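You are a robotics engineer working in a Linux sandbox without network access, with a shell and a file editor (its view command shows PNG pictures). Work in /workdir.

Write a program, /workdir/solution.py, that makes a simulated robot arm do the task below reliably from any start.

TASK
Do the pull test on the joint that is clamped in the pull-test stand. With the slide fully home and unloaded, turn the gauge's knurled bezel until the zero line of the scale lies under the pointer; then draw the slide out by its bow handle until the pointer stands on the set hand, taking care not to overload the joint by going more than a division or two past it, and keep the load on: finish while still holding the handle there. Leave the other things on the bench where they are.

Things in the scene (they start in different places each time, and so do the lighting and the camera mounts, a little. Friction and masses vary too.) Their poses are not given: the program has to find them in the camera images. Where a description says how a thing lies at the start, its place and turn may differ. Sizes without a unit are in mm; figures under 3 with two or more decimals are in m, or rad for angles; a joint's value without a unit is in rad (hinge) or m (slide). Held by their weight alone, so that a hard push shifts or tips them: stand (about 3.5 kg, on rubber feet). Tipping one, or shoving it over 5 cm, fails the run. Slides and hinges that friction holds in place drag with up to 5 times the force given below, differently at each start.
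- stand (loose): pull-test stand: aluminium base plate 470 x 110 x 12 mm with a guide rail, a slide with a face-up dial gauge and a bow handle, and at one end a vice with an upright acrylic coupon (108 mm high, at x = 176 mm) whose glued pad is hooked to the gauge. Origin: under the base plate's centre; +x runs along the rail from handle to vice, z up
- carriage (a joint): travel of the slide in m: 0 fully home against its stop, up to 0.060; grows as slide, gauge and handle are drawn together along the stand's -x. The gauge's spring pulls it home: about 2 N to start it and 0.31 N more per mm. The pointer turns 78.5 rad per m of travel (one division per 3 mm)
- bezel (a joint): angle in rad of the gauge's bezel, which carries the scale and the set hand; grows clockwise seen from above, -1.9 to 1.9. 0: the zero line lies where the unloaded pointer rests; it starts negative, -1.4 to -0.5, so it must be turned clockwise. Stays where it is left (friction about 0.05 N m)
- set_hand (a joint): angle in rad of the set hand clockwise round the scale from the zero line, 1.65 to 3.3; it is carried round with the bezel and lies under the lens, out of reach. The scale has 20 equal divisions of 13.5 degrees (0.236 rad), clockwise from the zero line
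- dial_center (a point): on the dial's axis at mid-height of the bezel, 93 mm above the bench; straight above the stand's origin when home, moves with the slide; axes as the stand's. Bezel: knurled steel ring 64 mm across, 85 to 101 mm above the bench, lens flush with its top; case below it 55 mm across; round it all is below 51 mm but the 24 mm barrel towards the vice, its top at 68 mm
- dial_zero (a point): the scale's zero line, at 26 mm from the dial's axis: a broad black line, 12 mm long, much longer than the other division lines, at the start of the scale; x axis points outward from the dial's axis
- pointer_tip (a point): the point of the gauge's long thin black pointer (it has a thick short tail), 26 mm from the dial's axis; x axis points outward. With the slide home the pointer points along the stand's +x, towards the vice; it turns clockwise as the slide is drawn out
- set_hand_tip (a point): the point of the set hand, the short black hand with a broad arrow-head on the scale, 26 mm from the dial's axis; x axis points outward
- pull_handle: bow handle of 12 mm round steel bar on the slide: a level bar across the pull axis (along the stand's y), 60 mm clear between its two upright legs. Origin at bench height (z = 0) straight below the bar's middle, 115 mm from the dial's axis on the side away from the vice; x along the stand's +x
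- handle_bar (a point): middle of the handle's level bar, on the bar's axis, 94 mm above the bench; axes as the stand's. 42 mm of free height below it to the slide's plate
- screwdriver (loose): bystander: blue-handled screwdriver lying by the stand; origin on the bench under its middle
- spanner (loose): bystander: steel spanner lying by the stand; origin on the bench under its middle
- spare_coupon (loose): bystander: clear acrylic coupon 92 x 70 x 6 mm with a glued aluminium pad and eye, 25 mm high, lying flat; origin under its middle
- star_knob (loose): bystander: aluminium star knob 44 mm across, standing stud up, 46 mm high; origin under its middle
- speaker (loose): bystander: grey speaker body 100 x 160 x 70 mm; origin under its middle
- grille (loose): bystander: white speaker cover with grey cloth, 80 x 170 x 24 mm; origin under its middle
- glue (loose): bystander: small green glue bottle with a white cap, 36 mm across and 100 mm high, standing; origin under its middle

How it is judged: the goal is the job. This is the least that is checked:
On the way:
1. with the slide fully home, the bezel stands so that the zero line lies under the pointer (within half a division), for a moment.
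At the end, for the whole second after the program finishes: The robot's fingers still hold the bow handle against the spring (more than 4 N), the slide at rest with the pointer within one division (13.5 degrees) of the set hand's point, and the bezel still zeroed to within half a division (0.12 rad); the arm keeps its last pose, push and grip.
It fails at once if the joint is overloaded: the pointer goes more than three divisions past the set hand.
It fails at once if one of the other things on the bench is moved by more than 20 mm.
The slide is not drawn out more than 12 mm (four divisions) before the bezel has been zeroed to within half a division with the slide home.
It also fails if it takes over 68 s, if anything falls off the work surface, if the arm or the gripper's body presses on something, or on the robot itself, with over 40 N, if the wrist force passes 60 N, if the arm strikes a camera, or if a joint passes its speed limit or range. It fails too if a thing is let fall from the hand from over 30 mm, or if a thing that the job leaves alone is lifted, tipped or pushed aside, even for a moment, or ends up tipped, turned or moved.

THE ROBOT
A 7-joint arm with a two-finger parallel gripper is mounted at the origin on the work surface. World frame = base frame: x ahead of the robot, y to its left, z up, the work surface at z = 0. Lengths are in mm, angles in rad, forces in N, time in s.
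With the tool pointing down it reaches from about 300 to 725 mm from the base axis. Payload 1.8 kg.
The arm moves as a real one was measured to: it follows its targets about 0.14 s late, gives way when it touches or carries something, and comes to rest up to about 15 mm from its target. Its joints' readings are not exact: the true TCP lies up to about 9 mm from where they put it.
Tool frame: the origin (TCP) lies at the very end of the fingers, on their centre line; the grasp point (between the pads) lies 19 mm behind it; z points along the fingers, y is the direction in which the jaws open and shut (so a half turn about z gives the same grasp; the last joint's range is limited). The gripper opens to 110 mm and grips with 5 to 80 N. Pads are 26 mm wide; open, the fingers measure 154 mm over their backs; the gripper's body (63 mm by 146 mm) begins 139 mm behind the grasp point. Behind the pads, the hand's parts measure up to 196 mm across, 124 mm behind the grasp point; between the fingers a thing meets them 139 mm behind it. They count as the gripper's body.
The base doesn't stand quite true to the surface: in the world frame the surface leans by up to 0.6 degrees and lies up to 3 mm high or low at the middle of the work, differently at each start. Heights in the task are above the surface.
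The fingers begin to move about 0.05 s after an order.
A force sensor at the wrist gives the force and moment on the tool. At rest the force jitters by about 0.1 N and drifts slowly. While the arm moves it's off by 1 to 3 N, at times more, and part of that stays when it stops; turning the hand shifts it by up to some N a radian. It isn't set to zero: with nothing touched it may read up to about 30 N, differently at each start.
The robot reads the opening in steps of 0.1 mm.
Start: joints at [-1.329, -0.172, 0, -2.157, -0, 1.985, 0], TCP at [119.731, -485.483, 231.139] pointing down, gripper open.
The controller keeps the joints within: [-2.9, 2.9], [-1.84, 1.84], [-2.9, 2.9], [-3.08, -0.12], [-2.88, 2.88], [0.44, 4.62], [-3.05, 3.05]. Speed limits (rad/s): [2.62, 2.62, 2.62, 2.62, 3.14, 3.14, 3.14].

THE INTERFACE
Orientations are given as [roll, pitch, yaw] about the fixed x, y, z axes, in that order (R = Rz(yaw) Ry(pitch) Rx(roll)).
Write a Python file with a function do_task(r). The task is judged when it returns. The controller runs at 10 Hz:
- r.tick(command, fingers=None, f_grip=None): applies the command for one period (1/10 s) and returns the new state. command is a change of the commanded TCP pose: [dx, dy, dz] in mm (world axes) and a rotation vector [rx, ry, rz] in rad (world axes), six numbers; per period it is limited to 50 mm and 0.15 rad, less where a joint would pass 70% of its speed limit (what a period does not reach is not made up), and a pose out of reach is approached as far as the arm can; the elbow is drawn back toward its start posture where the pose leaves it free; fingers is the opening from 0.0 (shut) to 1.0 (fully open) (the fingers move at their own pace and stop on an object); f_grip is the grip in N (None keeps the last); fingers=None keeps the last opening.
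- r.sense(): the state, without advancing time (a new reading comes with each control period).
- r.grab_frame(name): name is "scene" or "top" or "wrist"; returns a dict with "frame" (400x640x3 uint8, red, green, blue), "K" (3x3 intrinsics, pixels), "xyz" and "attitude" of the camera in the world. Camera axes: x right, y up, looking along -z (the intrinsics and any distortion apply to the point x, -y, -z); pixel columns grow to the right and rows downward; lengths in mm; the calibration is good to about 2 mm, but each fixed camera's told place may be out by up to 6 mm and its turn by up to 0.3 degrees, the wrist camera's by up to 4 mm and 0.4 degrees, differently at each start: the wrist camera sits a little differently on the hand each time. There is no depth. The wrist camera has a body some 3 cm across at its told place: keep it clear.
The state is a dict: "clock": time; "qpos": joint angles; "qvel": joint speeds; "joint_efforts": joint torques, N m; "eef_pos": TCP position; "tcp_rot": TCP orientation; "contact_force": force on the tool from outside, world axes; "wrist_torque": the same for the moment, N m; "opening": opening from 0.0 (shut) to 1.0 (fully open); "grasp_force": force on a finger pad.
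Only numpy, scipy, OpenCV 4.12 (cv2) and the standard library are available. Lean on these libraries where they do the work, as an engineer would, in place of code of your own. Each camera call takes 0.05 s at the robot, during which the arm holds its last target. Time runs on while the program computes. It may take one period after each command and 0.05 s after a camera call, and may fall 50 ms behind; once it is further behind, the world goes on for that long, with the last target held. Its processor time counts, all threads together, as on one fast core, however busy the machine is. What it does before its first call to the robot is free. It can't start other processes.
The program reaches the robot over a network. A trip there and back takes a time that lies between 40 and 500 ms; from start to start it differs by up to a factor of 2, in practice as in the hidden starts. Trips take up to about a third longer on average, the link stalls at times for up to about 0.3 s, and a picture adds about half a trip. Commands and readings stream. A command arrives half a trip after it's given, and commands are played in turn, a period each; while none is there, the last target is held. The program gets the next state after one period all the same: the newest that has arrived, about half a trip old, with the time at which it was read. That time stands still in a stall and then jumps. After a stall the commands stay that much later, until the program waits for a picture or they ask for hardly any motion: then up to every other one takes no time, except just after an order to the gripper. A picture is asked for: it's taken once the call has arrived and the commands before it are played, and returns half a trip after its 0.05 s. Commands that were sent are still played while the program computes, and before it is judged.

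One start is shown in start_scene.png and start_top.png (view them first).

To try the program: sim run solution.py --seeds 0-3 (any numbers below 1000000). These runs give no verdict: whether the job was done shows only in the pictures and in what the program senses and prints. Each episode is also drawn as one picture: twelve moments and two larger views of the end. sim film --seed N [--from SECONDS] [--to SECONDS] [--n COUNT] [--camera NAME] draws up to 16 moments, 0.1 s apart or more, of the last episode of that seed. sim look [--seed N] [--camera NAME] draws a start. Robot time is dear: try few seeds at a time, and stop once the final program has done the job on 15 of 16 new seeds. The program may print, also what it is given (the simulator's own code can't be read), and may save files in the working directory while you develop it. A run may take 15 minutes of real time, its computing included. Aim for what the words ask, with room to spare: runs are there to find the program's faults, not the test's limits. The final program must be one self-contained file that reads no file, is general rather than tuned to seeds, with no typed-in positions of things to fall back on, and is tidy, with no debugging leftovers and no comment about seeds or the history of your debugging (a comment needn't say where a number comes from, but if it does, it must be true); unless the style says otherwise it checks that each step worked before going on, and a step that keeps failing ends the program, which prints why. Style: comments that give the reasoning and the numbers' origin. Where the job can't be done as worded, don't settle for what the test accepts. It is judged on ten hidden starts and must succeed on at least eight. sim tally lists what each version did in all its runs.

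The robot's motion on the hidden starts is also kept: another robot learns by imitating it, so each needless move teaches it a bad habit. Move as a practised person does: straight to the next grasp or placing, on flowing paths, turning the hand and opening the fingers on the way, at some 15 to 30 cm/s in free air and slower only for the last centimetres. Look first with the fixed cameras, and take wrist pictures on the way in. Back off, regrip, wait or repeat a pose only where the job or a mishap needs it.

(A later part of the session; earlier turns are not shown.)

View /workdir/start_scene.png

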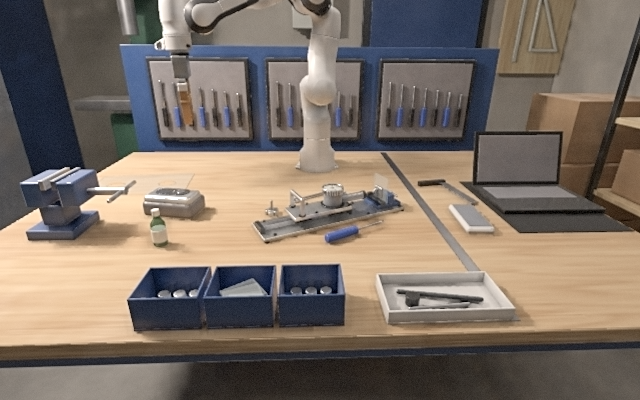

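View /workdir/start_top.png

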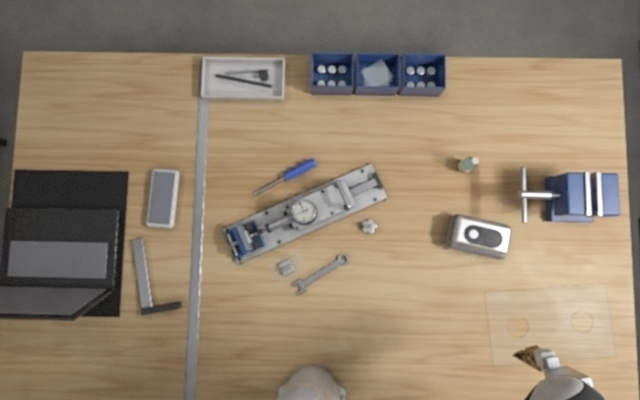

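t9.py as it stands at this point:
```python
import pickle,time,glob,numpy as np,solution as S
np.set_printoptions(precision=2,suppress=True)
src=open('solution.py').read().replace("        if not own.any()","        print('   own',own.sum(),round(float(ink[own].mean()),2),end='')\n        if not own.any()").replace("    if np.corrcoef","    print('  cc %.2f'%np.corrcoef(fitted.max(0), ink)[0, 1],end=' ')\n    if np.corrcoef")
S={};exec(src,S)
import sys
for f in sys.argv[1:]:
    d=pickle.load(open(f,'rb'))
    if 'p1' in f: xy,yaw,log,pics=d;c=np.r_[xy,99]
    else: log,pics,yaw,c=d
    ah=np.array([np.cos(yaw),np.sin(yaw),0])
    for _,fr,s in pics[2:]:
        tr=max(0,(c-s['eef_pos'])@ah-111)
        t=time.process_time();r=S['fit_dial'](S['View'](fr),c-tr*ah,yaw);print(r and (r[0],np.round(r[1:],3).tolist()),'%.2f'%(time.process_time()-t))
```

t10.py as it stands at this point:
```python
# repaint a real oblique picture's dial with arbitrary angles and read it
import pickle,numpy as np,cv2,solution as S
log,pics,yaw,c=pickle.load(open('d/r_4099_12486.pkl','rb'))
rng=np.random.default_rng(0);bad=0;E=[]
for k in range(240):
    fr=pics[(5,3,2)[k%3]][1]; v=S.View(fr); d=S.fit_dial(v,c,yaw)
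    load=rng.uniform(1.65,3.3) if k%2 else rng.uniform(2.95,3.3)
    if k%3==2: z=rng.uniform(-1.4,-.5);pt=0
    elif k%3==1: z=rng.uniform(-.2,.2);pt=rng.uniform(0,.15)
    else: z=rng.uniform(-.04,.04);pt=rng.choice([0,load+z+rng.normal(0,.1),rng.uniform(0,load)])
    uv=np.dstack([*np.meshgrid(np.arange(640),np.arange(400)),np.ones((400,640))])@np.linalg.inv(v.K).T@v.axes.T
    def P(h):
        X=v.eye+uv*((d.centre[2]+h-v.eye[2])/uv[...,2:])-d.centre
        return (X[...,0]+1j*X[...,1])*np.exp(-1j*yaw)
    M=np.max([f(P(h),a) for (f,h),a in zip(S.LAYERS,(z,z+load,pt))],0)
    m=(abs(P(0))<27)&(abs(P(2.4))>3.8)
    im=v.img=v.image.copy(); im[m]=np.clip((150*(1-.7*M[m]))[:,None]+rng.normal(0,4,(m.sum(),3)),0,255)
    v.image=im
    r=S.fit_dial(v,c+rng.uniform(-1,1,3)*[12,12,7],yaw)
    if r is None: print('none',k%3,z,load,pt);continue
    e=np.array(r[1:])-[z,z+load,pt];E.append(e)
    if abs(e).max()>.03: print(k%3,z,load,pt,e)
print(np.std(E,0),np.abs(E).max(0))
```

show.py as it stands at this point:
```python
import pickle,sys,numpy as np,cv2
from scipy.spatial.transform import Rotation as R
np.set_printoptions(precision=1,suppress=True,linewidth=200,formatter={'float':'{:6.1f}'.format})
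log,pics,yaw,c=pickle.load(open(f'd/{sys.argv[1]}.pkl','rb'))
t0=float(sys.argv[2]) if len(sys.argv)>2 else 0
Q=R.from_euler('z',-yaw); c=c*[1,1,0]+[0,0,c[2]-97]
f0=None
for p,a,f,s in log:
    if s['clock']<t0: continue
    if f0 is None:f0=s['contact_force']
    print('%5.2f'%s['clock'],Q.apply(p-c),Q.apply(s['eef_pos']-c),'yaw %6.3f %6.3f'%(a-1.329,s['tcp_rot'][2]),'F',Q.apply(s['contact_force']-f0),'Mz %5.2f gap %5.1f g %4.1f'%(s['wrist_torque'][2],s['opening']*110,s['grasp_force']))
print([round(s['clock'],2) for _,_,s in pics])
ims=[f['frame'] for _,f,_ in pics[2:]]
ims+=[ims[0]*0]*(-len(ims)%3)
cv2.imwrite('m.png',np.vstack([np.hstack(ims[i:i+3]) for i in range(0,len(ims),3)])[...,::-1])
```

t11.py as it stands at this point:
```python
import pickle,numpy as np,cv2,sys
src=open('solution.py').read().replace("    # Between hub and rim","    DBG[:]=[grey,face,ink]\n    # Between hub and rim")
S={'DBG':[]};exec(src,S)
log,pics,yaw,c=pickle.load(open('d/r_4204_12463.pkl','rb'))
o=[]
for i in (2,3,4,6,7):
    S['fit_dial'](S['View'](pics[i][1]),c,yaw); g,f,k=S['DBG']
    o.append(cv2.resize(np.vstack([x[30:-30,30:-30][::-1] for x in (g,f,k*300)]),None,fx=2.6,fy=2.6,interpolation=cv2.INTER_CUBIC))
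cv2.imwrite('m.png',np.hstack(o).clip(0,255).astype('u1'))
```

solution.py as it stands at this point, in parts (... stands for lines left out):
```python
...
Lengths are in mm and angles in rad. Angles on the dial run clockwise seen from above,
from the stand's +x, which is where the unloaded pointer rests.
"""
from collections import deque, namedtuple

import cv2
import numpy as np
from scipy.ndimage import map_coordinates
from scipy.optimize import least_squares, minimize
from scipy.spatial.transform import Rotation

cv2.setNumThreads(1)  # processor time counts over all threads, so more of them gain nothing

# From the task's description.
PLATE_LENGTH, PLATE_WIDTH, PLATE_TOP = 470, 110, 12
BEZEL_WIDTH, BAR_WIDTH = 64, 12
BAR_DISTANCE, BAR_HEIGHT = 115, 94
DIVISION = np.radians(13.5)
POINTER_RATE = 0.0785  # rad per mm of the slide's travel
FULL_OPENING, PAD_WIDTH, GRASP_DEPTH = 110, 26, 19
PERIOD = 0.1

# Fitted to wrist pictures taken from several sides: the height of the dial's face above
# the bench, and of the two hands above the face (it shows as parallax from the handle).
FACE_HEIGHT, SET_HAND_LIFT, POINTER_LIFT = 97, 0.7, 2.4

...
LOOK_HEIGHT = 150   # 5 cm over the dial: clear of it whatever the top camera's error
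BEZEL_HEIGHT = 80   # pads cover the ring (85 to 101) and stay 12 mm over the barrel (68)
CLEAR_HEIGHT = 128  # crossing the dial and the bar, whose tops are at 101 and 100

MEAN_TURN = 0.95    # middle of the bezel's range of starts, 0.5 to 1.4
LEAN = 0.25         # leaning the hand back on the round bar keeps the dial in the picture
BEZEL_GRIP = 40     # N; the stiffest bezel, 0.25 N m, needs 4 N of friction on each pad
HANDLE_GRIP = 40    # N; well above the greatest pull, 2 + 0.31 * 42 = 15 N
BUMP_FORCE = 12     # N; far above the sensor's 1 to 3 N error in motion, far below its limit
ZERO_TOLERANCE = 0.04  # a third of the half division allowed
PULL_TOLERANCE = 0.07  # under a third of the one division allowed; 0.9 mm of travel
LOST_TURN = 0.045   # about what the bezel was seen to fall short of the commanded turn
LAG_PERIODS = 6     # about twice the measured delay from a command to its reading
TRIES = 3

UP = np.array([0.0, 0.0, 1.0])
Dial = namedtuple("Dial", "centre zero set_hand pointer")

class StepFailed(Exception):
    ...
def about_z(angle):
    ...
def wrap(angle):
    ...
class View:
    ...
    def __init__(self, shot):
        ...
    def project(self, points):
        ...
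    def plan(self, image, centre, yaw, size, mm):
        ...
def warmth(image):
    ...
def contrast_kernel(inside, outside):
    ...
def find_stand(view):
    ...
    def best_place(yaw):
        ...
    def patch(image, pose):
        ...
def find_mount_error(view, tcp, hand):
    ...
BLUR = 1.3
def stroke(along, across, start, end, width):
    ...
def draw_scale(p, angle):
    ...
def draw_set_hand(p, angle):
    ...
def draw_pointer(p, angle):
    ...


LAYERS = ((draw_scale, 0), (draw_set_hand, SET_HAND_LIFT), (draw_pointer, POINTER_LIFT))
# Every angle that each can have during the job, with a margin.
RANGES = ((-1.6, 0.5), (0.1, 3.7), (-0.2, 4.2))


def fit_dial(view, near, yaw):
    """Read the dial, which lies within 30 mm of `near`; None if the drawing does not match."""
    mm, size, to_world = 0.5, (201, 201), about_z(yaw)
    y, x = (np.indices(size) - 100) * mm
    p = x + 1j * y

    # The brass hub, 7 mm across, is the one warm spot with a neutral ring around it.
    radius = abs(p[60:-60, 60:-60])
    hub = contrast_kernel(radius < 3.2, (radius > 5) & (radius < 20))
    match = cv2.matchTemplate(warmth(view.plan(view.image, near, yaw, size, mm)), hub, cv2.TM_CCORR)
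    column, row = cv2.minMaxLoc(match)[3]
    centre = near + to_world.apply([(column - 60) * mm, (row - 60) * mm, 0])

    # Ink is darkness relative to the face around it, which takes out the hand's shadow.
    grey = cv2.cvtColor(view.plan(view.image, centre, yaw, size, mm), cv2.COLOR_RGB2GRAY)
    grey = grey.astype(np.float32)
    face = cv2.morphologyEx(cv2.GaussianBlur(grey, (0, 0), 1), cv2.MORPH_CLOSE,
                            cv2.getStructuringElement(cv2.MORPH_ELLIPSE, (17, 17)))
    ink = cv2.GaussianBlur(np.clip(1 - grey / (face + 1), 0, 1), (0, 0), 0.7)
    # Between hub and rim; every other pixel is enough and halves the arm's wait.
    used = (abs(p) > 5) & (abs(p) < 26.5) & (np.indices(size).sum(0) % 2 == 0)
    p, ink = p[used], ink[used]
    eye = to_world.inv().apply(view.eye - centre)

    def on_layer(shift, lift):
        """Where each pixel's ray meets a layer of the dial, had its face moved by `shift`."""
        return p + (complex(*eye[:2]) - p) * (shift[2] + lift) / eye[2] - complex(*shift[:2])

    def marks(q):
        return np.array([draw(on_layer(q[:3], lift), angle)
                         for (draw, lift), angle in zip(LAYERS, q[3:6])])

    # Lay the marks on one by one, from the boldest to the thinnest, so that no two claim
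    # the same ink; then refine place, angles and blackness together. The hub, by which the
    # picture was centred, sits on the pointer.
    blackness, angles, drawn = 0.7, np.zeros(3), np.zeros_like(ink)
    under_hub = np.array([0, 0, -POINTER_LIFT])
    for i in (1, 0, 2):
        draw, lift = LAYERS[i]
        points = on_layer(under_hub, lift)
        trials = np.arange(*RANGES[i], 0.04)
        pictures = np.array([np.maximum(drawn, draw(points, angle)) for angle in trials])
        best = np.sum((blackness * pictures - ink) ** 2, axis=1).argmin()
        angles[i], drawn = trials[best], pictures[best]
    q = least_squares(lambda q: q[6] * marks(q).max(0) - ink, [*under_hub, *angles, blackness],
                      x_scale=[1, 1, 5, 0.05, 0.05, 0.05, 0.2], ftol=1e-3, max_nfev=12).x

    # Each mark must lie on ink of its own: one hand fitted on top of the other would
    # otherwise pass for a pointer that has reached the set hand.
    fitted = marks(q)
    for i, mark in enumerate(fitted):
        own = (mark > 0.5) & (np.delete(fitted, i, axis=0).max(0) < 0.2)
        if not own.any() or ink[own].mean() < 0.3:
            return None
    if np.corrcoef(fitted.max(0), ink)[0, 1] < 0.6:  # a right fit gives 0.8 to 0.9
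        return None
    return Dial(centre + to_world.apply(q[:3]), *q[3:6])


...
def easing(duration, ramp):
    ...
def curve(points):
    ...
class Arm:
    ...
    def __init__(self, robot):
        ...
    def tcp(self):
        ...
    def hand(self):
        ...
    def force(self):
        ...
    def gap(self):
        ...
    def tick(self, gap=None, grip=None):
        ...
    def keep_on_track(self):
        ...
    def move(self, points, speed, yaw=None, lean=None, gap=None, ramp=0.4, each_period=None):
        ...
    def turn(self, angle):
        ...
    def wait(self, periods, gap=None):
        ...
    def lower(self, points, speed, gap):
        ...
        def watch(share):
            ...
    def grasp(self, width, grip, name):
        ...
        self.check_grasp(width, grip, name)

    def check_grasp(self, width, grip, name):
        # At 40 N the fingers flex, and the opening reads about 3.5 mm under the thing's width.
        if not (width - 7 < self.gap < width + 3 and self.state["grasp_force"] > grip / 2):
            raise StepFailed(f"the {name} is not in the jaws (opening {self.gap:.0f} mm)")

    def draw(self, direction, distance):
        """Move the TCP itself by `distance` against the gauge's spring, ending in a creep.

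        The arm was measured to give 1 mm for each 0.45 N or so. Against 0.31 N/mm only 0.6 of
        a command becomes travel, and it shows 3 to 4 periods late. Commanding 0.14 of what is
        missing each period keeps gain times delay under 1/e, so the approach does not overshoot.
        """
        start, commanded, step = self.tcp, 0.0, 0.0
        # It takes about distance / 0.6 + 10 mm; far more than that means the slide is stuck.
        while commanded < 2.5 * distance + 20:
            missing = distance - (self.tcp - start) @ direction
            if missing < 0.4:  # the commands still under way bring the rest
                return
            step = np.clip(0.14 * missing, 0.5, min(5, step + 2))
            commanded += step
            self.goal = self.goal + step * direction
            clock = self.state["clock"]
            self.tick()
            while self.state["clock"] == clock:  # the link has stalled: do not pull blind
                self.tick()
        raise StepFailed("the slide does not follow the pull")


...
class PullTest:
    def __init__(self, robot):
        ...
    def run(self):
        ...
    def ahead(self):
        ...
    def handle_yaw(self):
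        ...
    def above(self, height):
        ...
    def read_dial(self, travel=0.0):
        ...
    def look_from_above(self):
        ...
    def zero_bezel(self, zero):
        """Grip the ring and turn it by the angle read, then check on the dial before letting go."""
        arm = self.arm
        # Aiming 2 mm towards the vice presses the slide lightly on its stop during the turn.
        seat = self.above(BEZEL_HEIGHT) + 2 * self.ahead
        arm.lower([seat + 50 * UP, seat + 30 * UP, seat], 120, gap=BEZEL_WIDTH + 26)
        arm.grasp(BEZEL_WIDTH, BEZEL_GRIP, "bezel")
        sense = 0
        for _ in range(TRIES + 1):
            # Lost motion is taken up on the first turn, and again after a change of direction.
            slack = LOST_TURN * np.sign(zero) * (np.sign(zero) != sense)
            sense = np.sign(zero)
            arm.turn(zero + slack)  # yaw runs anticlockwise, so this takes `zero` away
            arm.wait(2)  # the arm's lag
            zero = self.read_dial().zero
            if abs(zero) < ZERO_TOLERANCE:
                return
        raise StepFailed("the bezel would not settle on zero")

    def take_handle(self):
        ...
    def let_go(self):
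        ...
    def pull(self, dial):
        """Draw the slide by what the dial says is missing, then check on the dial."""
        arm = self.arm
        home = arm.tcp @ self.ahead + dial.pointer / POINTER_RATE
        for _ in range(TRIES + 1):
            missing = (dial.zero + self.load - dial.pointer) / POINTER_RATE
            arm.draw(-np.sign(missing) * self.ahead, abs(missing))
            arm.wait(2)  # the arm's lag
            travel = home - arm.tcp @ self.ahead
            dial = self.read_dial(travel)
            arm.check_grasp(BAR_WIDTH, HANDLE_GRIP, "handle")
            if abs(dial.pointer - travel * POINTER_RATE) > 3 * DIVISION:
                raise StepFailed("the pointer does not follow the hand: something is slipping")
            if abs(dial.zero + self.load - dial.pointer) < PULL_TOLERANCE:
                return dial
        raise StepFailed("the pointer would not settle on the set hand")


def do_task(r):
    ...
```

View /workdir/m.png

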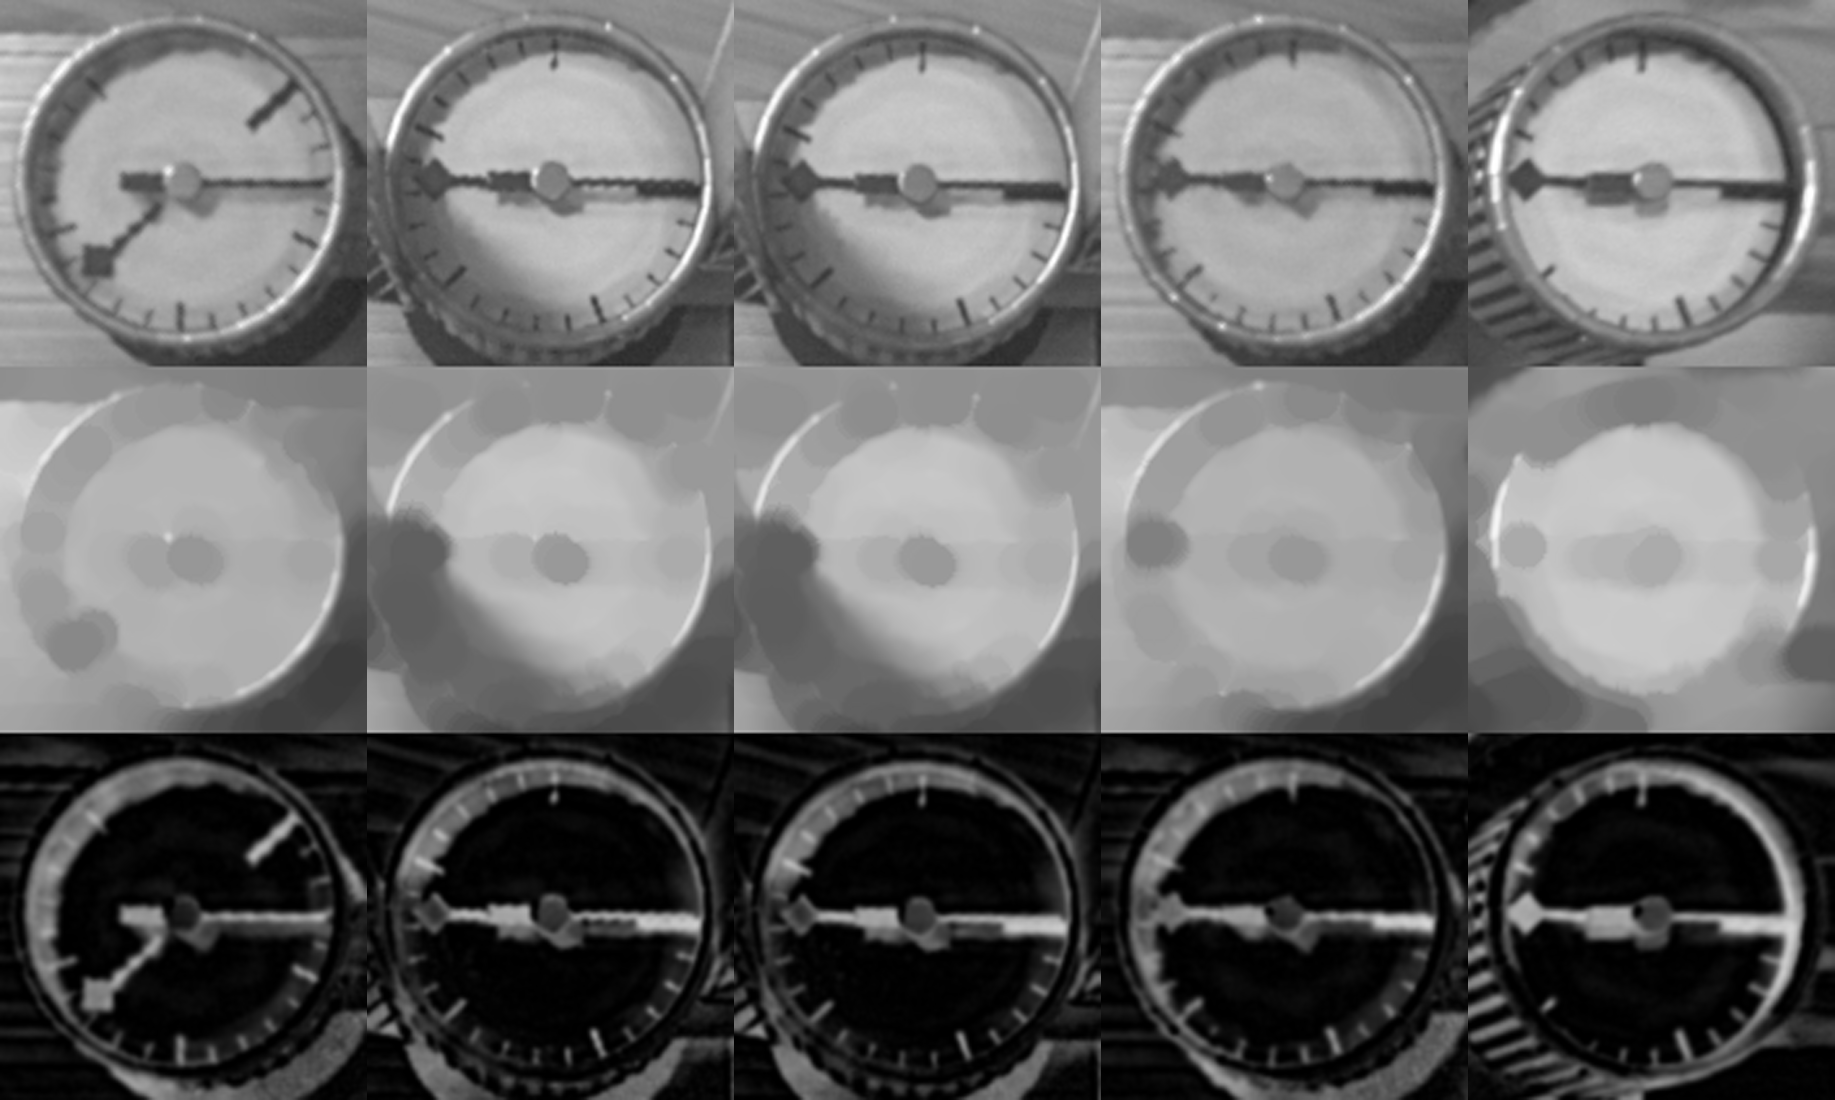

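```bash
cd /workdir; python3 - <<'E'
s=open('solution.py').read()
a=s.index("    # Ink is darkness relative"); b=s.index("    # Between hub and rim")
s=s[:a]+'''    ink = find_ink(cv2.cvtColor(view.plan(view.image, centre, yaw, size, mm), cv2.COLOR_RGB2GRAY))
'''+s[b:]
s=s.replace('def fit_dial(','''def find_ink(grey):
    """Darkness of each pixel against the bare face, in a square picture centred on the dial.

    All marks are radial, so closing over 50 degrees of arc wipes them out and leaves the face
    with the shadows of rim and fingers. Glare on the lens lifts the black; that is taken off.
    """
    grey = grey.astype(np.float32)
    half = len(grey) // 2
    polar = cv2.warpPolar(cv2.GaussianBlur(grey, (0, 0), 1), (half, 360), (half, half), half,
                          cv2.INTER_LINEAR | cv2.WARP_FILL_OUTLIERS)
    black = np.percentile(polar[:, :half // 2], 1)
    face = grey_closing(polar, size=(51, 1), mode="wrap")
    face = cv2.warpPolar(face, grey.shape, (half, half), half,
                         cv2.INTER_LINEAR | cv2.WARP_FILL_OUTLIERS | cv2.WARP_INVERSE_MAP)
    ink = (face - grey) / np.maximum(face - 0.7 * black, 20)
    return cv2.GaussianBlur(np.clip(ink, 0, 1), (0, 0), 0.7)


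def fit_dial(''').replace("import map_coordinates","import grey_closing, map_coordinates").replace("0.7, np.zeros(3), np.zeros_like","0.85, np.zeros(3), np.zeros_like")
open('solution.py','w').write(s)
E
sed -i 's/"    DBG\[:\]=\[grey,face,ink\]/"    DBG[:]=[ink*0,ink*0,ink]/; s/(g,f,k\*300)/(k*255,)/' t11.py; python3 t11.py; python3 t9.py d/r_*.pkl d/p1*
```

View /workdir/m.png

```text
   own 79 0.66   own 118 0.75   own 107 0.68  cc 0.94 (array([452.21,  23.74, 103.74]), [-1.157, 1.941, -0.005]) 0.08
   own 66 0.78   own 89 0.8   own 53 0.64  cc 0.96 (array([452.55,  25.07, 104.1 ]), [0.026, 3.139, -0.012]) 0.12
   own 61 0.74   own 96 0.79   own 49 0.71  cc 0.98 (array([451.73,  19.26, 105.9 ]), [0.03, 3.133, -0.002]) 0.12
   own 81 0.69   own 46 0.84   own 55 0.76  cc 0.97 (array([438.51, -19.27, 103.76]), [0.032, 3.139, 3.059]) 0.11
   own 83 0.68   own 65 0.83   own 61 0.72  cc 0.97 (array([437.67, -20.54, 103.65]), [0.034, 3.14, 3.029]) 0.11
   own 79 0.68   own 67 0.85   own 63 0.74  cc 0.97 (array([437.71, -21.1 , 104.26]), [0.034, 3.132, 3.013]) 0.12
   own 80 0.67   own 115 0.74   own 83 0.71  cc 0.97 (array([616.3 , -29.19, 100.76]), [-0.857, 1.994, 0.0]) 0.13
   own 51 0.62   own 114 0.79   own 71 0.69  cc 0.91 (array([614.79, -26.39, 102.  ]), [-0.008, 2.848, -0.018]) 0.10
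   own 48 0.72   own 107 0.75   own 79 0.68  cc 0.94 (array([614.7 , -29.93, 101.99]), [0.007, 2.871, -0.002]) 0.11
   own 80 0.71   own 60 0.78   own 56 0.72  cc 0.93 (array([601.67, -64.83, 101.72]), [0.01, 2.866, 2.8]) 0.11
   own 79 0.71   own 60 0.78   own 57 0.71  cc 0.94 (array([601.67, -64.61, 101.52]), [0.01, 2.867, 2.8]) 0.10
   own 78 0.72   own 59 0.79   own 57 0.7  cc 0.93 (array([601.68, -65.12, 102.  ]), [0.01, 2.867, 2.799]) 0.12
   own 76 0.66   own 109 0.74   own 109 0.64  cc 0.95 (array([595.32, -44.64, 103.36]), [-0.853, 1.413, 0.002]) 0.12
   own 47 0.59   own 106 0.6   own 81 0.65  cc 0.92 (array([594.42, -45.  , 101.78]), [-0.013, 2.268, -0.005]) 0.10
   own 44 0.68   own 110 0.79   own 77 0.67  cc 0.94 (array([593.9 , -47.59, 102.73]), [0.007, 2.282, 0.001]) 0.11
   own 80 0.68   own 81 0.84   own 68 0.72  cc 0.94 (array([583.23, -74.48, 102.17]), [0.008, 2.274, 2.226]) 0.11
   own 80 0.67   own 81 0.85   own 69 0.73  cc 0.93 (array([583.22, -74.78, 102.45]), [0.008, 2.275, 2.225]) 0.11
   own 80 0.68   own 79 0.85   own 69 0.72  cc 0.94 (array([583.22, -75.08, 102.71]), [0.006, 2.274, 2.227]) 0.11
   own 77 0.63   own 112 0.77   own 112 0.66  cc 0.94 (array([504.4 , 119.36, 101.31]), [-1.353, 0.927, 0.004]) 0.11
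   own 57 0.66   own 109 0.75   own 64 0.75  cc 0.94 (array([501.93, 116.3 ,  99.75]), [0.022, 2.309, 0.0]) 0.12
   own 58 0.75   own 112 0.78   own 80 0.73  cc 0.95 (array([504.27, 112.58, 101.76]), [0.023, 2.326, -0.011]) 0.12
   own 78 0.7   own 88 0.87   own 81 0.72  cc 0.96 (array([498.6 ,  83.31, 101.27]), [0.026, 2.318, 2.254]) 0.13
   own 77 0.7   own 88 0.87   own 80 0.72  cc 0.96 (array([498.62,  83.3 , 101.26]), [0.025, 2.318, 2.253]) 0.13
   own 77 0.69   own 88 0.86   own 81 0.72  cc 0.96 (array([498.62,  83.27, 101.29]), [0.025, 2.317, 2.253]) 0.12
   own 73 0.68   own 110 0.76   own 86 0.7  cc 0.95 (array([566.85, -89.62, 102.89]), [-1.313, 1.043, -0.0]) 0.11
   own 47 0.71   own 110 0.7   own 72 0.73  cc 0.96 (array([565.41, -89.11, 100.72]), [0.005, 2.366, -0.011]) 0.11
   own 55 0.75   own 112 0.81   own 79 0.67  cc 0.96 (array([565.87, -91.59, 100.99]), [0.007, 2.388, -0.007]) 0.12
   own 76 0.69   own 76 0.89   own 75 0.7  cc 0.95 (array([ 568.07, -122.63,  100.91]), [0.006, 2.375, 2.325]) 0.14
   own 76 0.69   own 75 0.9   own 74 0.7  cc 0.95 (array([ 568.17, -122.83,  101.07]), [0.006, 2.375, 2.327]) 0.16
   own 76 0.69   own 75 0.9   own 74 0.7  cc 0.95 (array([ 568.16, -122.81,  101.08]), [0.007, 2.374, 2.33]) 0.16
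   own 83 0.63   own 125 0.66   own 95 0.61  cc 0.90 (array([507.74, -79.56, 102.77]), [-0.743, 2.41, 0.019]) 0.12
   own 65 0.74   own 91 0.62   own 56 0.59  cc 0.91 (array([505.2 , -80.96, 100.47]), [0.031, 3.184, 0.0]) 0.10
   own 64 0.74   own 92 0.62   own 59 0.59  cc 0.91 (array([505.45, -80.95, 101.18]), [0.037, 3.193, 0.003]) 0.10
   own 61 0.72   own 93 0.61   own 60 0.58  cc 0.91 (array([505.46, -80.95, 101.23]), [0.038, 3.194, 0.003]) 0.11
   own 53 0.64   own 91 0.69   own 54 0.56  cc 0.93 (array([507.62, -79.73, 101.42]), [0.039, 3.197, -0.001]) 0.12
   own 68 0.79   own 91 0.76   own 50 0.63  cc 0.90 (array([505.86, -82.93, 100.84]), [0.038, 3.209, 0.004]) 0.11
   own 80 0.68   own 113 0.72   own 101 0.65  cc 0.93 (array([ 517.62, -128.11,  100.3 ]), [0.039, 3.204, 2.645]) 0.11
   own 80 0.68   own 113 0.72   own 99 0.66  cc 0.93 (array([ 517.72, -128.2 ,  100.44]), [0.039, 3.205, 2.641]) 0.10
   own 79 0.68   own 112 0.72   own 101 0.65  cc 0.93 (array([ 517.68, -128.1 ,  100.46]), [0.039, 3.203, 2.631]) 0.11
   own 74 0.69   own 120 0.7   own 110 0.7  cc 0.94 (array([571.75, -52.13, 103.04]), [-1.09, 0.83, 0.0]) 0.11
   own 46 0.75   own 117 0.76   own 87 0.67  cc 0.96 (array([571.34, -49.77, 101.22]), [0.011, 1.936, -0.003]) 0.11
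   own 58 0.73   own 113 0.76   own 71 0.73  cc 0.95 (array([571.58, -53.58, 102.42]), [0.019, 1.948, -0.001]) 0.12
   own 81 0.68   own 84 0.82   own 74 0.74  cc 0.96 (array([564.41, -78.02, 102.02]), [0.017, 1.948, 1.931]) 0.11
   own 82 0.68   own 81 0.81   own 70 0.74  cc 0.93 (array([564.45, -78.82, 102.81]), [0.019, 1.947, 1.934]) 0.13
   own 85 0.66   own 81 0.81   own 69 0.73  cc 0.93 (array([564.5 , -78.92, 102.88]), [0.017, 1.949, 1.935]) 0.16
   own 81 0.66   own 112 0.73   own 83 0.69  cc 0.96 (array([633.61,  56.69, 101.58]), [-0.94, 0.929, -0.0]) 0.13
   own 58 0.65   own 112 0.71   own 74 0.7  cc 0.95 (array([634.79,  59.49, 101.02]), [-0.004, 1.874, -0.012]) 0.12
   own 53 0.72   own 113 0.79   own 68 0.73  cc 0.98 (array([635.02,  56.21, 103.5 ]), [0.006, 1.889, -0.003]) 0.12
   own 80 0.7   own 82 0.82   own 71 0.74  cc 0.97 (array([627.53,  32.27, 103.28]), [0.007, 1.887, 1.885]) 0.13
   own 81 0.7   own 82 0.83   own 73 0.73  cc 0.97 (array([627.54,  32.16, 103.4 ]), [0.006, 1.888, 1.886]) 0.12
   own 83 0.68   own 80 0.82   own 72 0.73  cc 0.97 (array([627.49,  32.26, 103.3 ]), [0.007, 1.888, 1.887]) 0.12
   own 73 0.72   own 118 0.74   own 88 0.66  cc 0.94 (array([655.46, -38.22, 109.51]), [-0.498, 2.192, 0.005]) 0.13
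   own 76 0.62   own 122 0.72   own 112 0.64  cc 0.94 (array([655.89, -37.58, 111.16]), [-0.496, 2.198, 0.002]) 0.12
   own 50 0.54   own 121 0.75   own 65 0.64  cc 0.90 (array([654.38, -38.01, 107.96]), [0.007, 2.703, -0.001]) 0.12
   own 53 0.53   own 119 0.75   own 65 0.63  cc 0.90 (array([654.45, -37.97, 108.21]), [0.009, 2.705, -0.001]) 0.10
   own 68 0.75   own 113 0.75   own 97 0.7  cc 0.96 (array([653.58, -42.79, 108.78]), [-0.128, 2.563, 0.002]) 0.13
   own 73 0.66   own 122 0.7   own 101 0.67  cc 0.94 (array([655.58, -38.11, 108.9 ]), [-0.127, 2.559, 0.002]) 0.12
   own 38 0.51   own 117 0.77   own 77 0.6  cc 0.95 (array([655.27, -38.12, 108.09]), [-0.006, 2.682, 0.011]) 0.11
   own 55 0.65   own 117 0.75   own 62 0.76  cc 0.96 (array([653.1 , -41.77, 107.43]), [-0.0, 2.688, 0.004]) 0.12
   own 79 0.7   own 39 0.84   own 55 0.77  cc 0.95 (array([649.06, -77.48, 106.84]), [0.003, 2.695, 2.705]) 0.14
   own 81 0.69   own 38 0.83   own 55 0.76  cc 0.95 (array([649.09, -77.63, 106.95]), [0.003, 2.695, 2.705]) 0.13
   own 79 0.7   own 47 0.83   own 56 0.75  cc 0.95 (array([649.12, -77.4 , 106.77]), [0.001, 2.705, 2.686]) 0.11
   own 72 0.66   own 106 0.76   own 113 0.63  cc 0.94 (array([566.69, -89.66, 102.7 ]), [-1.316, 1.047, 0.002]) 0.11
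   own 73 0.67   own 107 0.76   own 112 0.63  cc 0.96 (array([566.88, -89.49, 103.47]), [-1.315, 1.044, 0.001]) 0.11
   own 74 0.68   own 107 0.76   own 114 0.66  cc 0.96 (array([566.87, -89.57, 102.65]), [-1.315, 1.042, 0.002]) 0.11
   own 72 0.7   own 107 0.77   own 114 0.68  cc 0.95 (array([566.84, -89.55, 102.3 ]), [-1.315, 1.044, 0.003]) 0.11
   own 73 0.74   own 108 0.79   own 86 0.76  cc 0.96 (array([566.92, -89.44, 102.52]), [-1.314, 1.041, 0.0]) 0.13
   own 75 0.64   own 109 0.76   own 85 0.7  cc 0.97 (array([565.87, -89.38, 101.18]), [-1.317, 1.037, -0.002]) 0.10
   own 75 0.61   own 107 0.77   own 93 0.61  cc 0.96 (array([566.08, -92.54, 102.32]), [-1.324, 1.03, -0.002]) 0.10
   own 75 0.65   own 108 0.8   own 95 0.65  cc 0.95 (array([566.18, -92.78, 101.98]), [-1.326, 1.027, -0.004]) 0.12
   own 77 0.67   own 117 0.73   own 99 0.67  cc 0.97 (array([616.32, -29.01, 100.64]), [-0.863, 1.989, -0.009]) 0.12
   own 77 0.67   own 115 0.73   own 107 0.67  cc 0.96 (array([616.38, -29.04, 101.26]), [-0.865, 1.991, -0.007]) 0.11
   own 80 0.69   own 117 0.74   own 89 0.72  cc 0.97 (array([616.23, -28.89, 100.87]), [-0.864, 1.987, -0.007]) 0.12
   own 77 0.71   own 115 0.75   own 114 0.68  cc 0.97 (array([616.3 , -28.77, 101.77]), [-0.863, 1.988, -0.005]) 0.10
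   own 78 0.68   own 116 0.78   own 92 0.75  cc 0.97 (array([615.77, -28.77, 100.41]), [-0.863, 1.985, -0.007]) 0.10
   own 84 0.73   own 119 0.72   own 94 0.69  cc 0.96 (array([614.4 , -25.85, 100.89]), [-0.865, 1.986, -0.006]) 0.10
   own 85 0.7   own 119 0.7   own 86 0.65  cc 0.93 (array([614.76, -30.34, 102.86]), [-0.865, 1.99, -0.005]) 0.10
   own 84 0.74   own 115 0.75   own 109 0.64  cc 0.94 (array([614.59, -30.54, 102.51]), [-0.867, 1.992, -0.002]) 0.10
```

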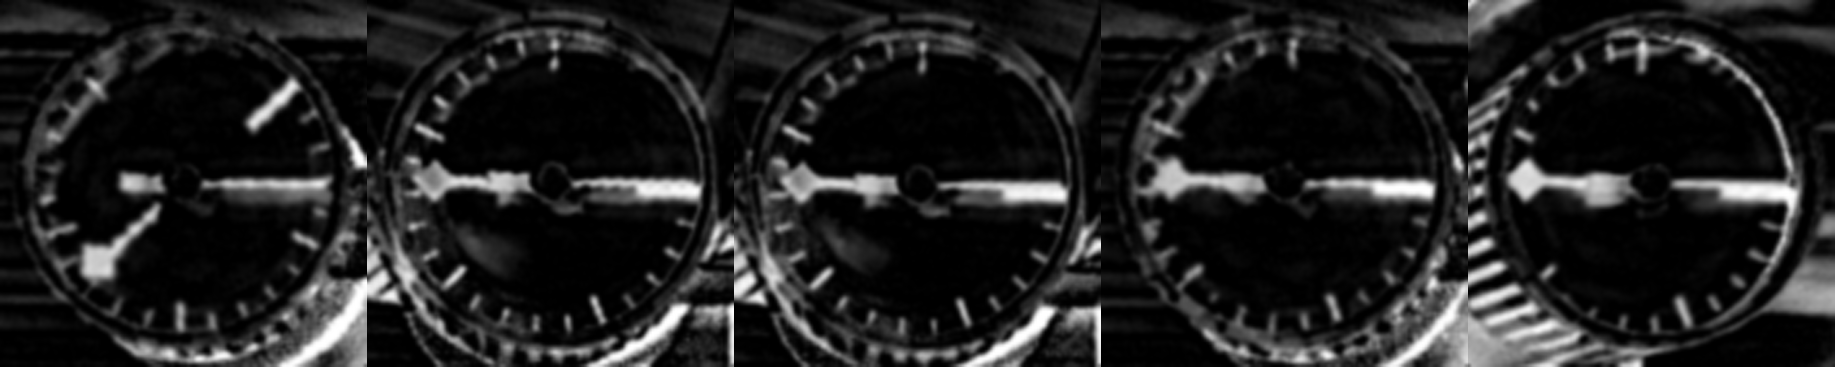

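```bash
cd /workdir; python3 - <<'E'
s=open('solution.py').read()
def rep(a,b):
    global s
    assert a in s,a
    s=s.replace(a,b)
rep("mean() < 0.3:","mean() < 0.35:  # a true mark gives 0.5 or more")
rep("< 0.6:  # a right fit gives 0.8 to 0.9","< 0.7:  # a right fit gives 0.9 or more")
rep("LOST_TURN = 0.045   # about what the bezel was seen to fall short of the commanded turn","LOST_TURN = 0.035   # about what the bezel was seen to fall short of the commanded turn")
rep("HANDLE_GRIP = 40    # N; well above the greatest pull, 2 + 0.31 * 42 = 15 N",
"""HANDLE_GRIP = 60    # N; friction on the two pads has to carry the press below, up to 24 N
# The stand's feet were seen to slip at 13 N of pull, and the set hand can ask for 15 N: a
# friction of under 0.4. Bearing down with 1.6 times the pull lets them hold over half as much again.
PRESS_RATIO = 1.6""")
rep("FULL_OPENING, PAD","SPRING_PRELOAD, SPRING_RATE = 2, 0.31  # N, N/mm\nFULL_OPENING, PAD")
rep("def draw(self, direction, distance):","def draw(self, direction, distance, support):")
rep('''so the approach does not overshoot.
''','''so the approach does not overshoot.
        Meanwhile the hand bears down until the wrist's upward force reads `support`.
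''')
rep('''            self.goal = self.goal + step * direction
''','''            sink = np.clip(0.15 * (support - self.force[2]), -step, step)
            if start[2] - self.tcp[2] > 8:  # the pads are sliding down the bar: press no harder
                sink = min(sink, 0)
            self.goal = self.goal + step * direction - sink * UP
''')
rep('''        for _ in range(TRIES + 1):
            missing =''','''        support = arm.force[2] + PRESS_RATIO * (SPRING_PRELOAD + SPRING_RATE * self.load / POINTER_RATE)
        for _ in range(TRIES + 1):
            missing =''')
rep("abs(missing))","abs(missing), support)")
rep('''        # At 40 N the fingers flex, and the opening reads about 3.5 mm under the thing's width.
        if not (width - 7 <''','''        # The fingers flex: at 40 N the opening reads about 3.5 mm under the thing's width.
        if not (width - 8 <''')
open('solution.py','w').write(s)
E
python3 t10.py; cat solution.py harness.py > dev.py; sim run dev.py --seeds 7; sim run dev.py --seeds 9;  python3 show.py r_4204_12463 9.5
```

```text
seed 7: ran (17.97 s, 0.41 s of it while the program computed)
  peaks (forces smoothed over 0.04 s; joint_speed as a share of its limit): {'wrist_N': 27.1, 'joint_speed': 0.38}
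  printed:
    Holding at 13.4 divisions, set hand at 13.1, zero off by +0.10.
    3.6s z-1.161 s1.937 p-0.008 | 7.2s z0.016 s3.131 p-0.014 | 10.7s z0.018 s3.122 p-0.000 | 15.3s z0.023 s3.123 p3.181
    AFTER t=15.4 zero 0.022 ptr-set 0.051 load 3.10
    AFTER t=15.4 zero 0.021 ptr-set 0.063 load 3.10
    r_3942_12259
seed 7 drawn, picture: /workdir/pics/film_15_7.png
1 run
seed 9: ran (20.71 s, 0.44 s of it while the program computed)
  peaks (forces smoothed over 0.04 s; joint_speed as a share of its limit): {'wrist_N': 26.13, 'joint_speed': 0.35}
  printed:
    Holding at 13.4 divisions, set hand at 13.4, zero off by +0.05.
    3.6s z-0.760 s2.392 p-0.004 | 7.0s z0.011 s3.169 p-0.015 | 10.5s z0.015 s3.185 p-0.016 | 16.2s z0.014 s3.172 p3.238 | 17.9s z0.012 s3.143 p3.175
    AFTER t=18.0 zero 0.011 ptr-set 0.019 load 3.15
    AFTER t=18.0 zero 0.009 ptr-set 0.016 load 3.15
    r_4204_12463
seed 9 drawn, picture: /workdir/pics/film_16_9.png
1 run
 9.52 [-110.0   -1.3   76.8] [-113.8    1.0   76.6] yaw  0.252  0.256 F [   0.0    0.0    0.0] Mz  0.04 gap  42.6 g  0.0
 9.62 [-109.6   -1.4   76.9] [-112.2    1.0   73.5] yaw  0.252  0.257 F [   0.3   -0.1    0.7] Mz  0.04 gap  40.4 g  0.0
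 9.72 [-109.3   -1.6   77.2] [-111.6    0.5   73.3] yaw  0.252  0.258 F [  -0.1   -0.4    1.3] Mz  0.04 gap  34.8 g  0.0
 9.80 [-109.1   -1.7   77.6] [-111.4    0.1   73.3] yaw  0.252  0.258 F [  -0.4   -0.7    1.3] Mz  0.04 gap  30.8 g  0.0
 9.92 [-109.1   -1.7   77.6] [-111.1   -0.2   73.4] yaw  0.252  0.258 F [  -0.4   -0.5    1.3] Mz  0.04 gap  21.4 g  0.0
10.03 [-109.1   -1.7   77.6] [-110.8   -0.5   73.4] yaw  0.252  0.258 F [  -0.2   -0.7    0.8] Mz  0.04 gap  14.5 g  0.0
10.12 [-109.1   -1.7   77.6] [-110.6   -0.7   73.4] yaw  0.252  0.259 F [  -0.1   -0.1    1.1] Mz  0.07 gap  10.4 g  3.9
10.22 [-109.1   -1.7   77.6] [-110.6   -0.7   73.5] yaw  0.252  0.258 F [   0.1   -0.4    0.2] Mz  0.02 gap   8.0 g 60.0
10.32 [-109.1   -1.7   77.6] [-110.6   -0.7   73.5] yaw  0.252  0.258 F [  -0.4   -0.6   -0.5] Mz  0.03 gap   8.0 g 60.0
10.63 [-111.1   -1.7   75.6] [-110.5   -0.7   73.5] yaw  0.252  0.257 F [  -0.4   -0.4   -0.5] Mz  0.03 gap   8.0 g 60.0
10.73 [-115.1   -1.7   72.1] [-110.6   -0.7   73.5] yaw  0.252  0.257 F [  -0.0   -0.6   -0.1] Mz  0.02 gap   8.0 g 60.0
10.83 [-120.1   -1.7   68.7] [-110.7   -0.7   73.5] yaw  0.252  0.257 F [   1.2   -1.1    1.2] Mz -0.02 gap   8.0 g 60.0
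10.93 [-125.1   -1.7   65.6] [-110.8   -0.6   73.4] yaw  0.252  0.256 F [   2.0   -1.5    3.3] Mz -0.07 gap   8.0 g 60.0
11.03 [-130.1   -1.7   62.7] [-111.2   -0.6   73.3] yaw  0.252  0.255 F [   2.9   -1.9    5.2] Mz -0.06 gap   8.0 g 60.0
11.13 [-135.1   -1.7   60.1] [-112.9   -0.6   73.3] yaw  0.252  0.251 F [   3.4   -1.6    6.8] Mz -0.05 gap   7.9 g 60.0
11.22 [-140.1   -1.7   57.8] [-115.1   -0.7   73.3] yaw  0.252  0.250 F [   4.2   -1.3    8.3] Mz  0.03 gap   7.9 g 60.0
11.33 [-145.1   -1.7   55.7] [-119.0   -0.7   73.3] yaw  0.252  0.249 F [   4.9   -1.0   10.0] Mz  0.05 gap   7.9 g 60.0
11.43 [-149.6   -1.7   53.8] [-121.9   -0.7   73.3] yaw  0.252  0.249 F [   6.2   -0.6   11.5] Mz  0.06 gap   7.9 g 60.0
11.53 [-153.7   -1.7   52.2] [-124.4   -0.7   73.3] yaw  0.252  0.249 F [   6.3   -0.9   12.8] Mz  0.08 gap   7.9 g 60.0
11.63 [-157.4   -1.7   50.8] [-126.7   -0.7   73.3] yaw  0.252  0.249 F [   7.2    0.4   13.0] Mz  0.08 gap   7.9 g 60.0
11.72 [-160.8   -1.7   49.4] [-128.6   -0.7   73.3] yaw  0.252  0.249 F [   7.7   -0.0   13.6] Mz  0.10 gap   7.9 g 60.0
11.83 [-164.0   -1.7   48.0] [-130.8   -0.6   73.3] yaw  0.252  0.250 F [   9.0   -0.2   15.7] Mz  0.10 gap   7.9 g 60.0
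11.93 [-166.8   -1.7   47.1] [-132.4   -0.6   73.3] yaw  0.252  0.250 F [   9.0    0.3   15.9] Mz  0.11 gap   7.9 g 60.0
12.03 [-169.4   -1.7   46.1] [-134.2   -0.6   73.3] yaw  0.252  0.250 F [   9.4    0.4   16.9] Mz  0.12 gap   7.9 g 60.0
12.12 [-171.8   -1.7   45.3] [-135.4   -0.6   73.3] yaw  0.252  0.251 F [  10.8    0.3   16.3] Mz  0.13 gap   7.9 g 60.0
12.12 [-174.0   -1.7   44.3] [-135.4   -0.6   73.3] yaw  0.252  0.251 F [  10.8    0.3   16.3] Mz  0.13 gap   7.9 g 60.0
12.33 [-174.0   -1.7   44.3] [-138.0   -0.6   73.3] yaw  0.252  0.251 F [  10.9    0.1   18.2] Mz  0.14 gap   7.9 g 60.0
12.43 [-175.8   -1.7   43.7] [-138.8   -0.5   73.3] yaw  0.252  0.251 F [  11.2    0.8   18.4] Mz  0.16 gap   7.9 g 60.0
12.53 [-177.6   -1.7   43.1] [-139.3   -0.5   73.3] yaw  0.252  0.251 F [  10.9    1.0   18.4] Mz  0.17 gap   7.9 g 60.0
12.62 [-179.2   -1.7   42.5] [-139.6   -0.5   73.3] yaw  0.252  0.251 F [  11.7    0.7   18.5] Mz  0.17 gap   7.9 g 60.0
12.72 [-180.8   -1.7   41.9] [-140.1   -0.5   73.3] yaw  0.252  0.251 F [  11.4    1.3   18.9] Mz  0.18 gap   7.9 g 60.0
12.83 [-182.4   -1.7   41.4] [-141.0   -0.5   73.3] yaw  0.252  0.251 F [  11.6    1.3   19.1] Mz  0.18 gap   7.9 g 60.0
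12.93 [-183.8   -1.7   40.9] [-141.8   -0.5   73.3] yaw  0.252  0.251 F [  11.5    1.2   19.8] Mz  0.19 gap   7.9 g 60.0
13.03 [-185.1   -1.7   40.5] [-142.6   -0.5   73.3] yaw  0.252  0.250 F [  12.4    1.2   19.7] Mz  0.20 gap   7.9 g 60.0
13.12 [-186.3   -1.7   40.1] [-143.3   -0.5   73.3] yaw  0.252  0.250 F [  12.2    1.4   21.0] Mz  0.20 gap   7.9 g 60.0
13.22 [-187.4   -1.7   39.9] [-143.8   -0.5   73.3] yaw  0.252  0.250 F [  12.2    1.7   20.5] Mz  0.21 gap   7.9 g 60.0
13.32 [-188.4   -1.7   39.7] [-144.4   -0.5   73.3] yaw  0.252  0.250 F [  12.5    1.5   20.7] Mz  0.22 gap   7.9 g 60.0
13.43 [-189.3   -1.7   39.4] [-144.9   -0.5   73.3] yaw  0.252  0.250 F [  13.1    1.9   20.7] Mz  0.22 gap   7.9 g 60.0
13.52 [-190.2   -1.7   39.2] [-145.4   -0.5   73.3] yaw  0.252  0.250 F [  13.0    1.5   20.8] Mz  0.23 gap   7.9 g 60.0
13.62 [-191.0   -1.7   38.9] [-145.8   -0.5   73.3] yaw  0.252  0.250 F [  13.3    1.7   20.9] Mz  0.24 gap   7.9 g 60.0
13.73 [-191.7   -1.7   38.7] [-146.3   -0.5   73.2] yaw  0.252  0.250 F [  13.3    1.5   21.2] Mz  0.25 gap   7.9 g 60.0
13.82 [-192.4   -1.7   38.5] [-146.6   -0.5   73.3] yaw  0.252  0.250 F [  13.4    1.9   20.9] Mz  0.25 gap   7.9 g 60.0
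13.93 [-193.0   -1.7   38.3] [-146.9   -0.5   73.3] yaw  0.252  0.250 F [  13.3    1.8   21.0] Mz  0.26 gap   7.9 g 60.0
14.03 [-193.6   -1.7   38.1] [-147.2   -0.5   73.3] yaw  0.252  0.250 F [  13.6    2.0   21.6] Mz  0.27 gap   7.9 g 60.0
14.13 [-194.2   -1.7   38.0] [-147.5   -0.5   73.2] yaw  0.252  0.249 F [  13.7    1.9   21.8] Mz  0.28 gap   7.9 g 60.0
14.21 [-194.7   -1.7   37.9] [-147.7   -0.5   73.2] yaw  0.252  0.249 F [  13.6    2.0   21.6] Mz  0.28 gap   7.9 g 60.0
14.32 [-195.2   -1.7   37.8] [-147.9   -0.5   73.3] yaw  0.252  0.249 F [  13.8    1.8   21.6] Mz  0.29 gap   7.9 g 60.0
14.42 [-195.7   -1.7   37.7] [-148.1   -0.5   73.3] yaw  0.252  0.249 F [  13.9    1.7   21.4] Mz  0.30 gap   7.9 g 60.0
14.53 [-196.2   -1.7   37.5] [-148.3   -0.5   73.3] yaw  0.252  0.249 F [  13.9    1.8   21.6] Mz  0.30 gap   7.9 g 60.0
14.62 [-196.7   -1.7   37.4] [-148.5   -0.5   73.3] yaw  0.252  0.249 F [  13.8    2.0   21.7] Mz  0.31 gap   7.9 g 60.0
14.72 [-197.2   -1.7   37.3] [-148.7   -0.5   73.3] yaw  0.252  0.249 F [  14.1    2.1   20.9] Mz  0.30 gap   7.9 g 60.0
14.82 [-197.7   -1.7   37.1] [-148.9   -0.5   73.3] yaw  0.252  0.249 F [  14.1    2.3   22.0] Mz  0.32 gap   7.9 g 60.0
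14.93 [-198.2   -1.7   37.0] [-149.1   -0.5   73.3] yaw  0.252  0.249 F [  14.2    2.0   22.0] Mz  0.32 gap   7.9 g 60.0
15.03 [-198.7   -1.7   37.0] [-149.3   -0.5   73.3] yaw  0.252  0.249 F [  14.4    1.9   22.1] Mz  0.33 gap   7.9 g 60.0
15.12 [-199.2   -1.7   36.9] [-149.5   -0.5   73.3] yaw  0.252  0.249 F [  14.5    2.3   22.2] Mz  0.33 gap   7.9 g 60.0
15.23 [-199.7   -1.7   36.9] [-149.8   -0.5   73.3] yaw  0.252  0.248 F [  14.4    2.4   22.3] Mz  0.33 gap   7.9 g 60.0
15.32 [-200.2   -1.7   36.9] [-149.9   -0.5   73.3] yaw  0.252  0.248 F [  14.5    2.4   22.0] Mz  0.34 gap   7.9 g 60.0
15.42 [-200.7   -1.7   36.8] [-150.1   -0.5   73.3] yaw  0.252  0.248 F [  14.5    2.4   21.9] Mz  0.34 gap   7.9 g 60.0
15.53 [-201.2   -1.7   36.8] [-150.4   -0.5   73.3] yaw  0.252  0.248 F [  14.8    2.3   22.3] Mz  0.34 gap   7.9 g 60.0
15.61 [-201.7   -1.7   36.7] [-150.5   -0.5   73.3] yaw  0.252  0.248 F [  14.8    2.3   22.3] Mz  0.34 gap   7.9 g 60.0
15.72 [-202.2   -1.7   36.7] [-150.8   -0.5   73.3] yaw  0.252  0.248 F [  14.7    2.3   22.3] Mz  0.35 gap   7.9 g 60.0
15.83 [-202.2   -1.7   36.7] [-151.0   -0.5   73.3] yaw  0.252  0.248 F [  15.0    2.4   22.6] Mz  0.35 gap   7.9 g 60.0
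15.93 [-202.2   -1.7   36.7] [-151.2   -0.5   73.3] yaw  0.252  0.248 F [  15.0    2.2   22.4] Mz  0.35 gap   7.9 g 60.0
16.29 [-201.7   -1.7   36.7] [-151.4   -0.5   73.3] yaw  0.252  0.248 F [  14.9    2.6   22.4] Mz  0.37 gap   7.9 g 60.0
16.38 [-201.2   -1.7   36.7] [-151.4   -0.5   73.3] yaw  0.252  0.248 F [  14.8    2.5   22.3] Mz  0.38 gap   7.9 g 60.0
16.49 [-200.7   -1.7   36.7] [-151.4   -0.5   73.3] yaw  0.252  0.248 F [  14.4    2.7   22.2] Mz  0.39 gap   7.9 g 60.0
16.59 [-200.2   -1.7   36.7] [-151.3   -0.5   73.3] yaw  0.252  0.248 F [  14.6    2.9   22.0] Mz  0.40 gap   7.9 g 60.0
16.69 [-199.7   -1.7   36.6] [-151.3   -0.5   73.3] yaw  0.252  0.248 F [  14.5    3.0   22.1] Mz  0.42 gap   7.9 g 60.0
16.78 [-199.2   -1.7   36.6] [-151.3   -0.6   73.3] yaw  0.252  0.248 F [  14.5    3.1   22.3] Mz  0.42 gap   7.9 g 60.0
16.89 [-198.7   -1.7   36.6] [-151.3   -0.6   73.3] yaw  0.252  0.248 F [  14.2    3.1   22.1] Mz  0.44 gap   7.9 g 60.0
16.99 [-198.2   -1.7   36.5] [-151.3   -0.6   73.3] yaw  0.252  0.248 F [  14.0    3.4   22.1] Mz  0.45 gap   7.9 g 60.0
17.08 [-197.7   -1.7   36.5] [-151.3   -0.6   73.3] yaw  0.252  0.248 F [  14.1    3.4   22.3] Mz  0.48 gap   7.9 g 60.0
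17.19 [-197.2   -1.7   36.5] [-151.2   -0.6   73.3] yaw  0.252  0.248 F [  14.3    3.8   22.4] Mz  0.49 gap   7.9 g 60.0
17.29 [-196.7   -1.7   36.5] [-151.0   -0.6   73.3] yaw  0.252  0.248 F [  13.7    3.6   22.0] Mz  0.50 gap   7.9 g 60.0
17.39 [-196.2   -1.7   36.4] [-150.9   -0.6   73.3] yaw  0.252  0.248 F [  13.8    3.9   22.0] Mz  0.50 gap   7.9 g 60.0
17.48 [-195.7   -1.7   36.4] [-150.7   -0.6   73.3] yaw  0.252  0.248 F [  14.0    4.0   22.3] Mz  0.51 gap   7.9 g 60.0
17.59 [-195.7   -1.7   36.4] [-150.5   -0.6   73.3] yaw  0.252  0.249 F [  13.8    4.0   22.1] Mz  0.53 gap   7.9 g 60.0
17.69 [-195.7   -1.7   36.4] [-150.4   -0.6   73.3] yaw  0.252  0.249 F [  13.7    4.1   22.2] Mz  0.53 gap   7.9 g 60.0
18.32 [-195.7   -1.7   36.4] [-150.3   -0.6   73.3] yaw  0.252  0.249 F [  13.8    4.1   22.4] Mz  0.54 gap   7.9 g 60.0
18.41 [-195.7   -1.7   36.4] [-150.3   -0.6   73.3] yaw  0.252  0.249 F [  13.9    4.0   22.1] Mz  0.54 gap   7.9 g 60.0
18.49 [-195.7   -1.7   36.4] [-150.3   -0.6   73.3] yaw  0.252  0.249 F [  13.9    4.2   22.2] Mz  0.54 gap   7.9 g 60.0
18.61 [-195.7   -1.7   36.4] [-150.3   -0.6   73.3] yaw  0.252  0.249 F [  13.8    4.2   22.2] Mz  0.54 gap   7.9 g 60.0
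18.72 [-195.7   -1.7   36.4] [-150.3   -0.6   73.3] yaw  0.252  0.249 F [  14.0    4.3   22.2] Mz  0.54 gap   7.9 g 60.0
18.82 [-195.7   -1.7   36.4] [-150.3   -0.6   73.3] yaw  0.252  0.249 F [  13.9    4.3   22.3] Mz  0.54 gap   7.9 g 60.0
18.91 [-195.7   -1.7   36.4] [-150.3   -0.6   73.3] yaw  0.252  0.249 F [  13.8    4.1   22.2] Mz  0.54 gap   7.9 g 60.0
19.02 [-195.7   -1.7   36.4] [-150.3   -0.6   73.3] yaw  0.252  0.249 F [  13.8    4.3   22.3] Mz  0.54 gap   7.9 g 60.0
19.11 [-195.7   -1.7   36.4] [-150.3   -0.6   73.3] yaw  0.252  0.249 F [  14.0    4.0   22.3] Mz  0.54 gap   7.9 g 60.0
[0.13, 0.32, 3.6, 6.97, 10.53, 16.19, 17.93, 18.15, 19.32]
Traceback (most recent call last):
  File "/workdir/t10.py", line 15, in <module>
    M=np.max([f(P(h),a) for (f,h),a in zip(S.LAYERS,(z,z+load,pt))],0)
                ~^^^
  File "/workdir/t10.py", line 13, in P
    X=v.eye+uv*((d.centre[2]+h-v.eye[2])/uv[...,2:])-d.centre
                 ^^^^^^^^
AttributeError: 'NoneType' object has no attribute 'centre'
```

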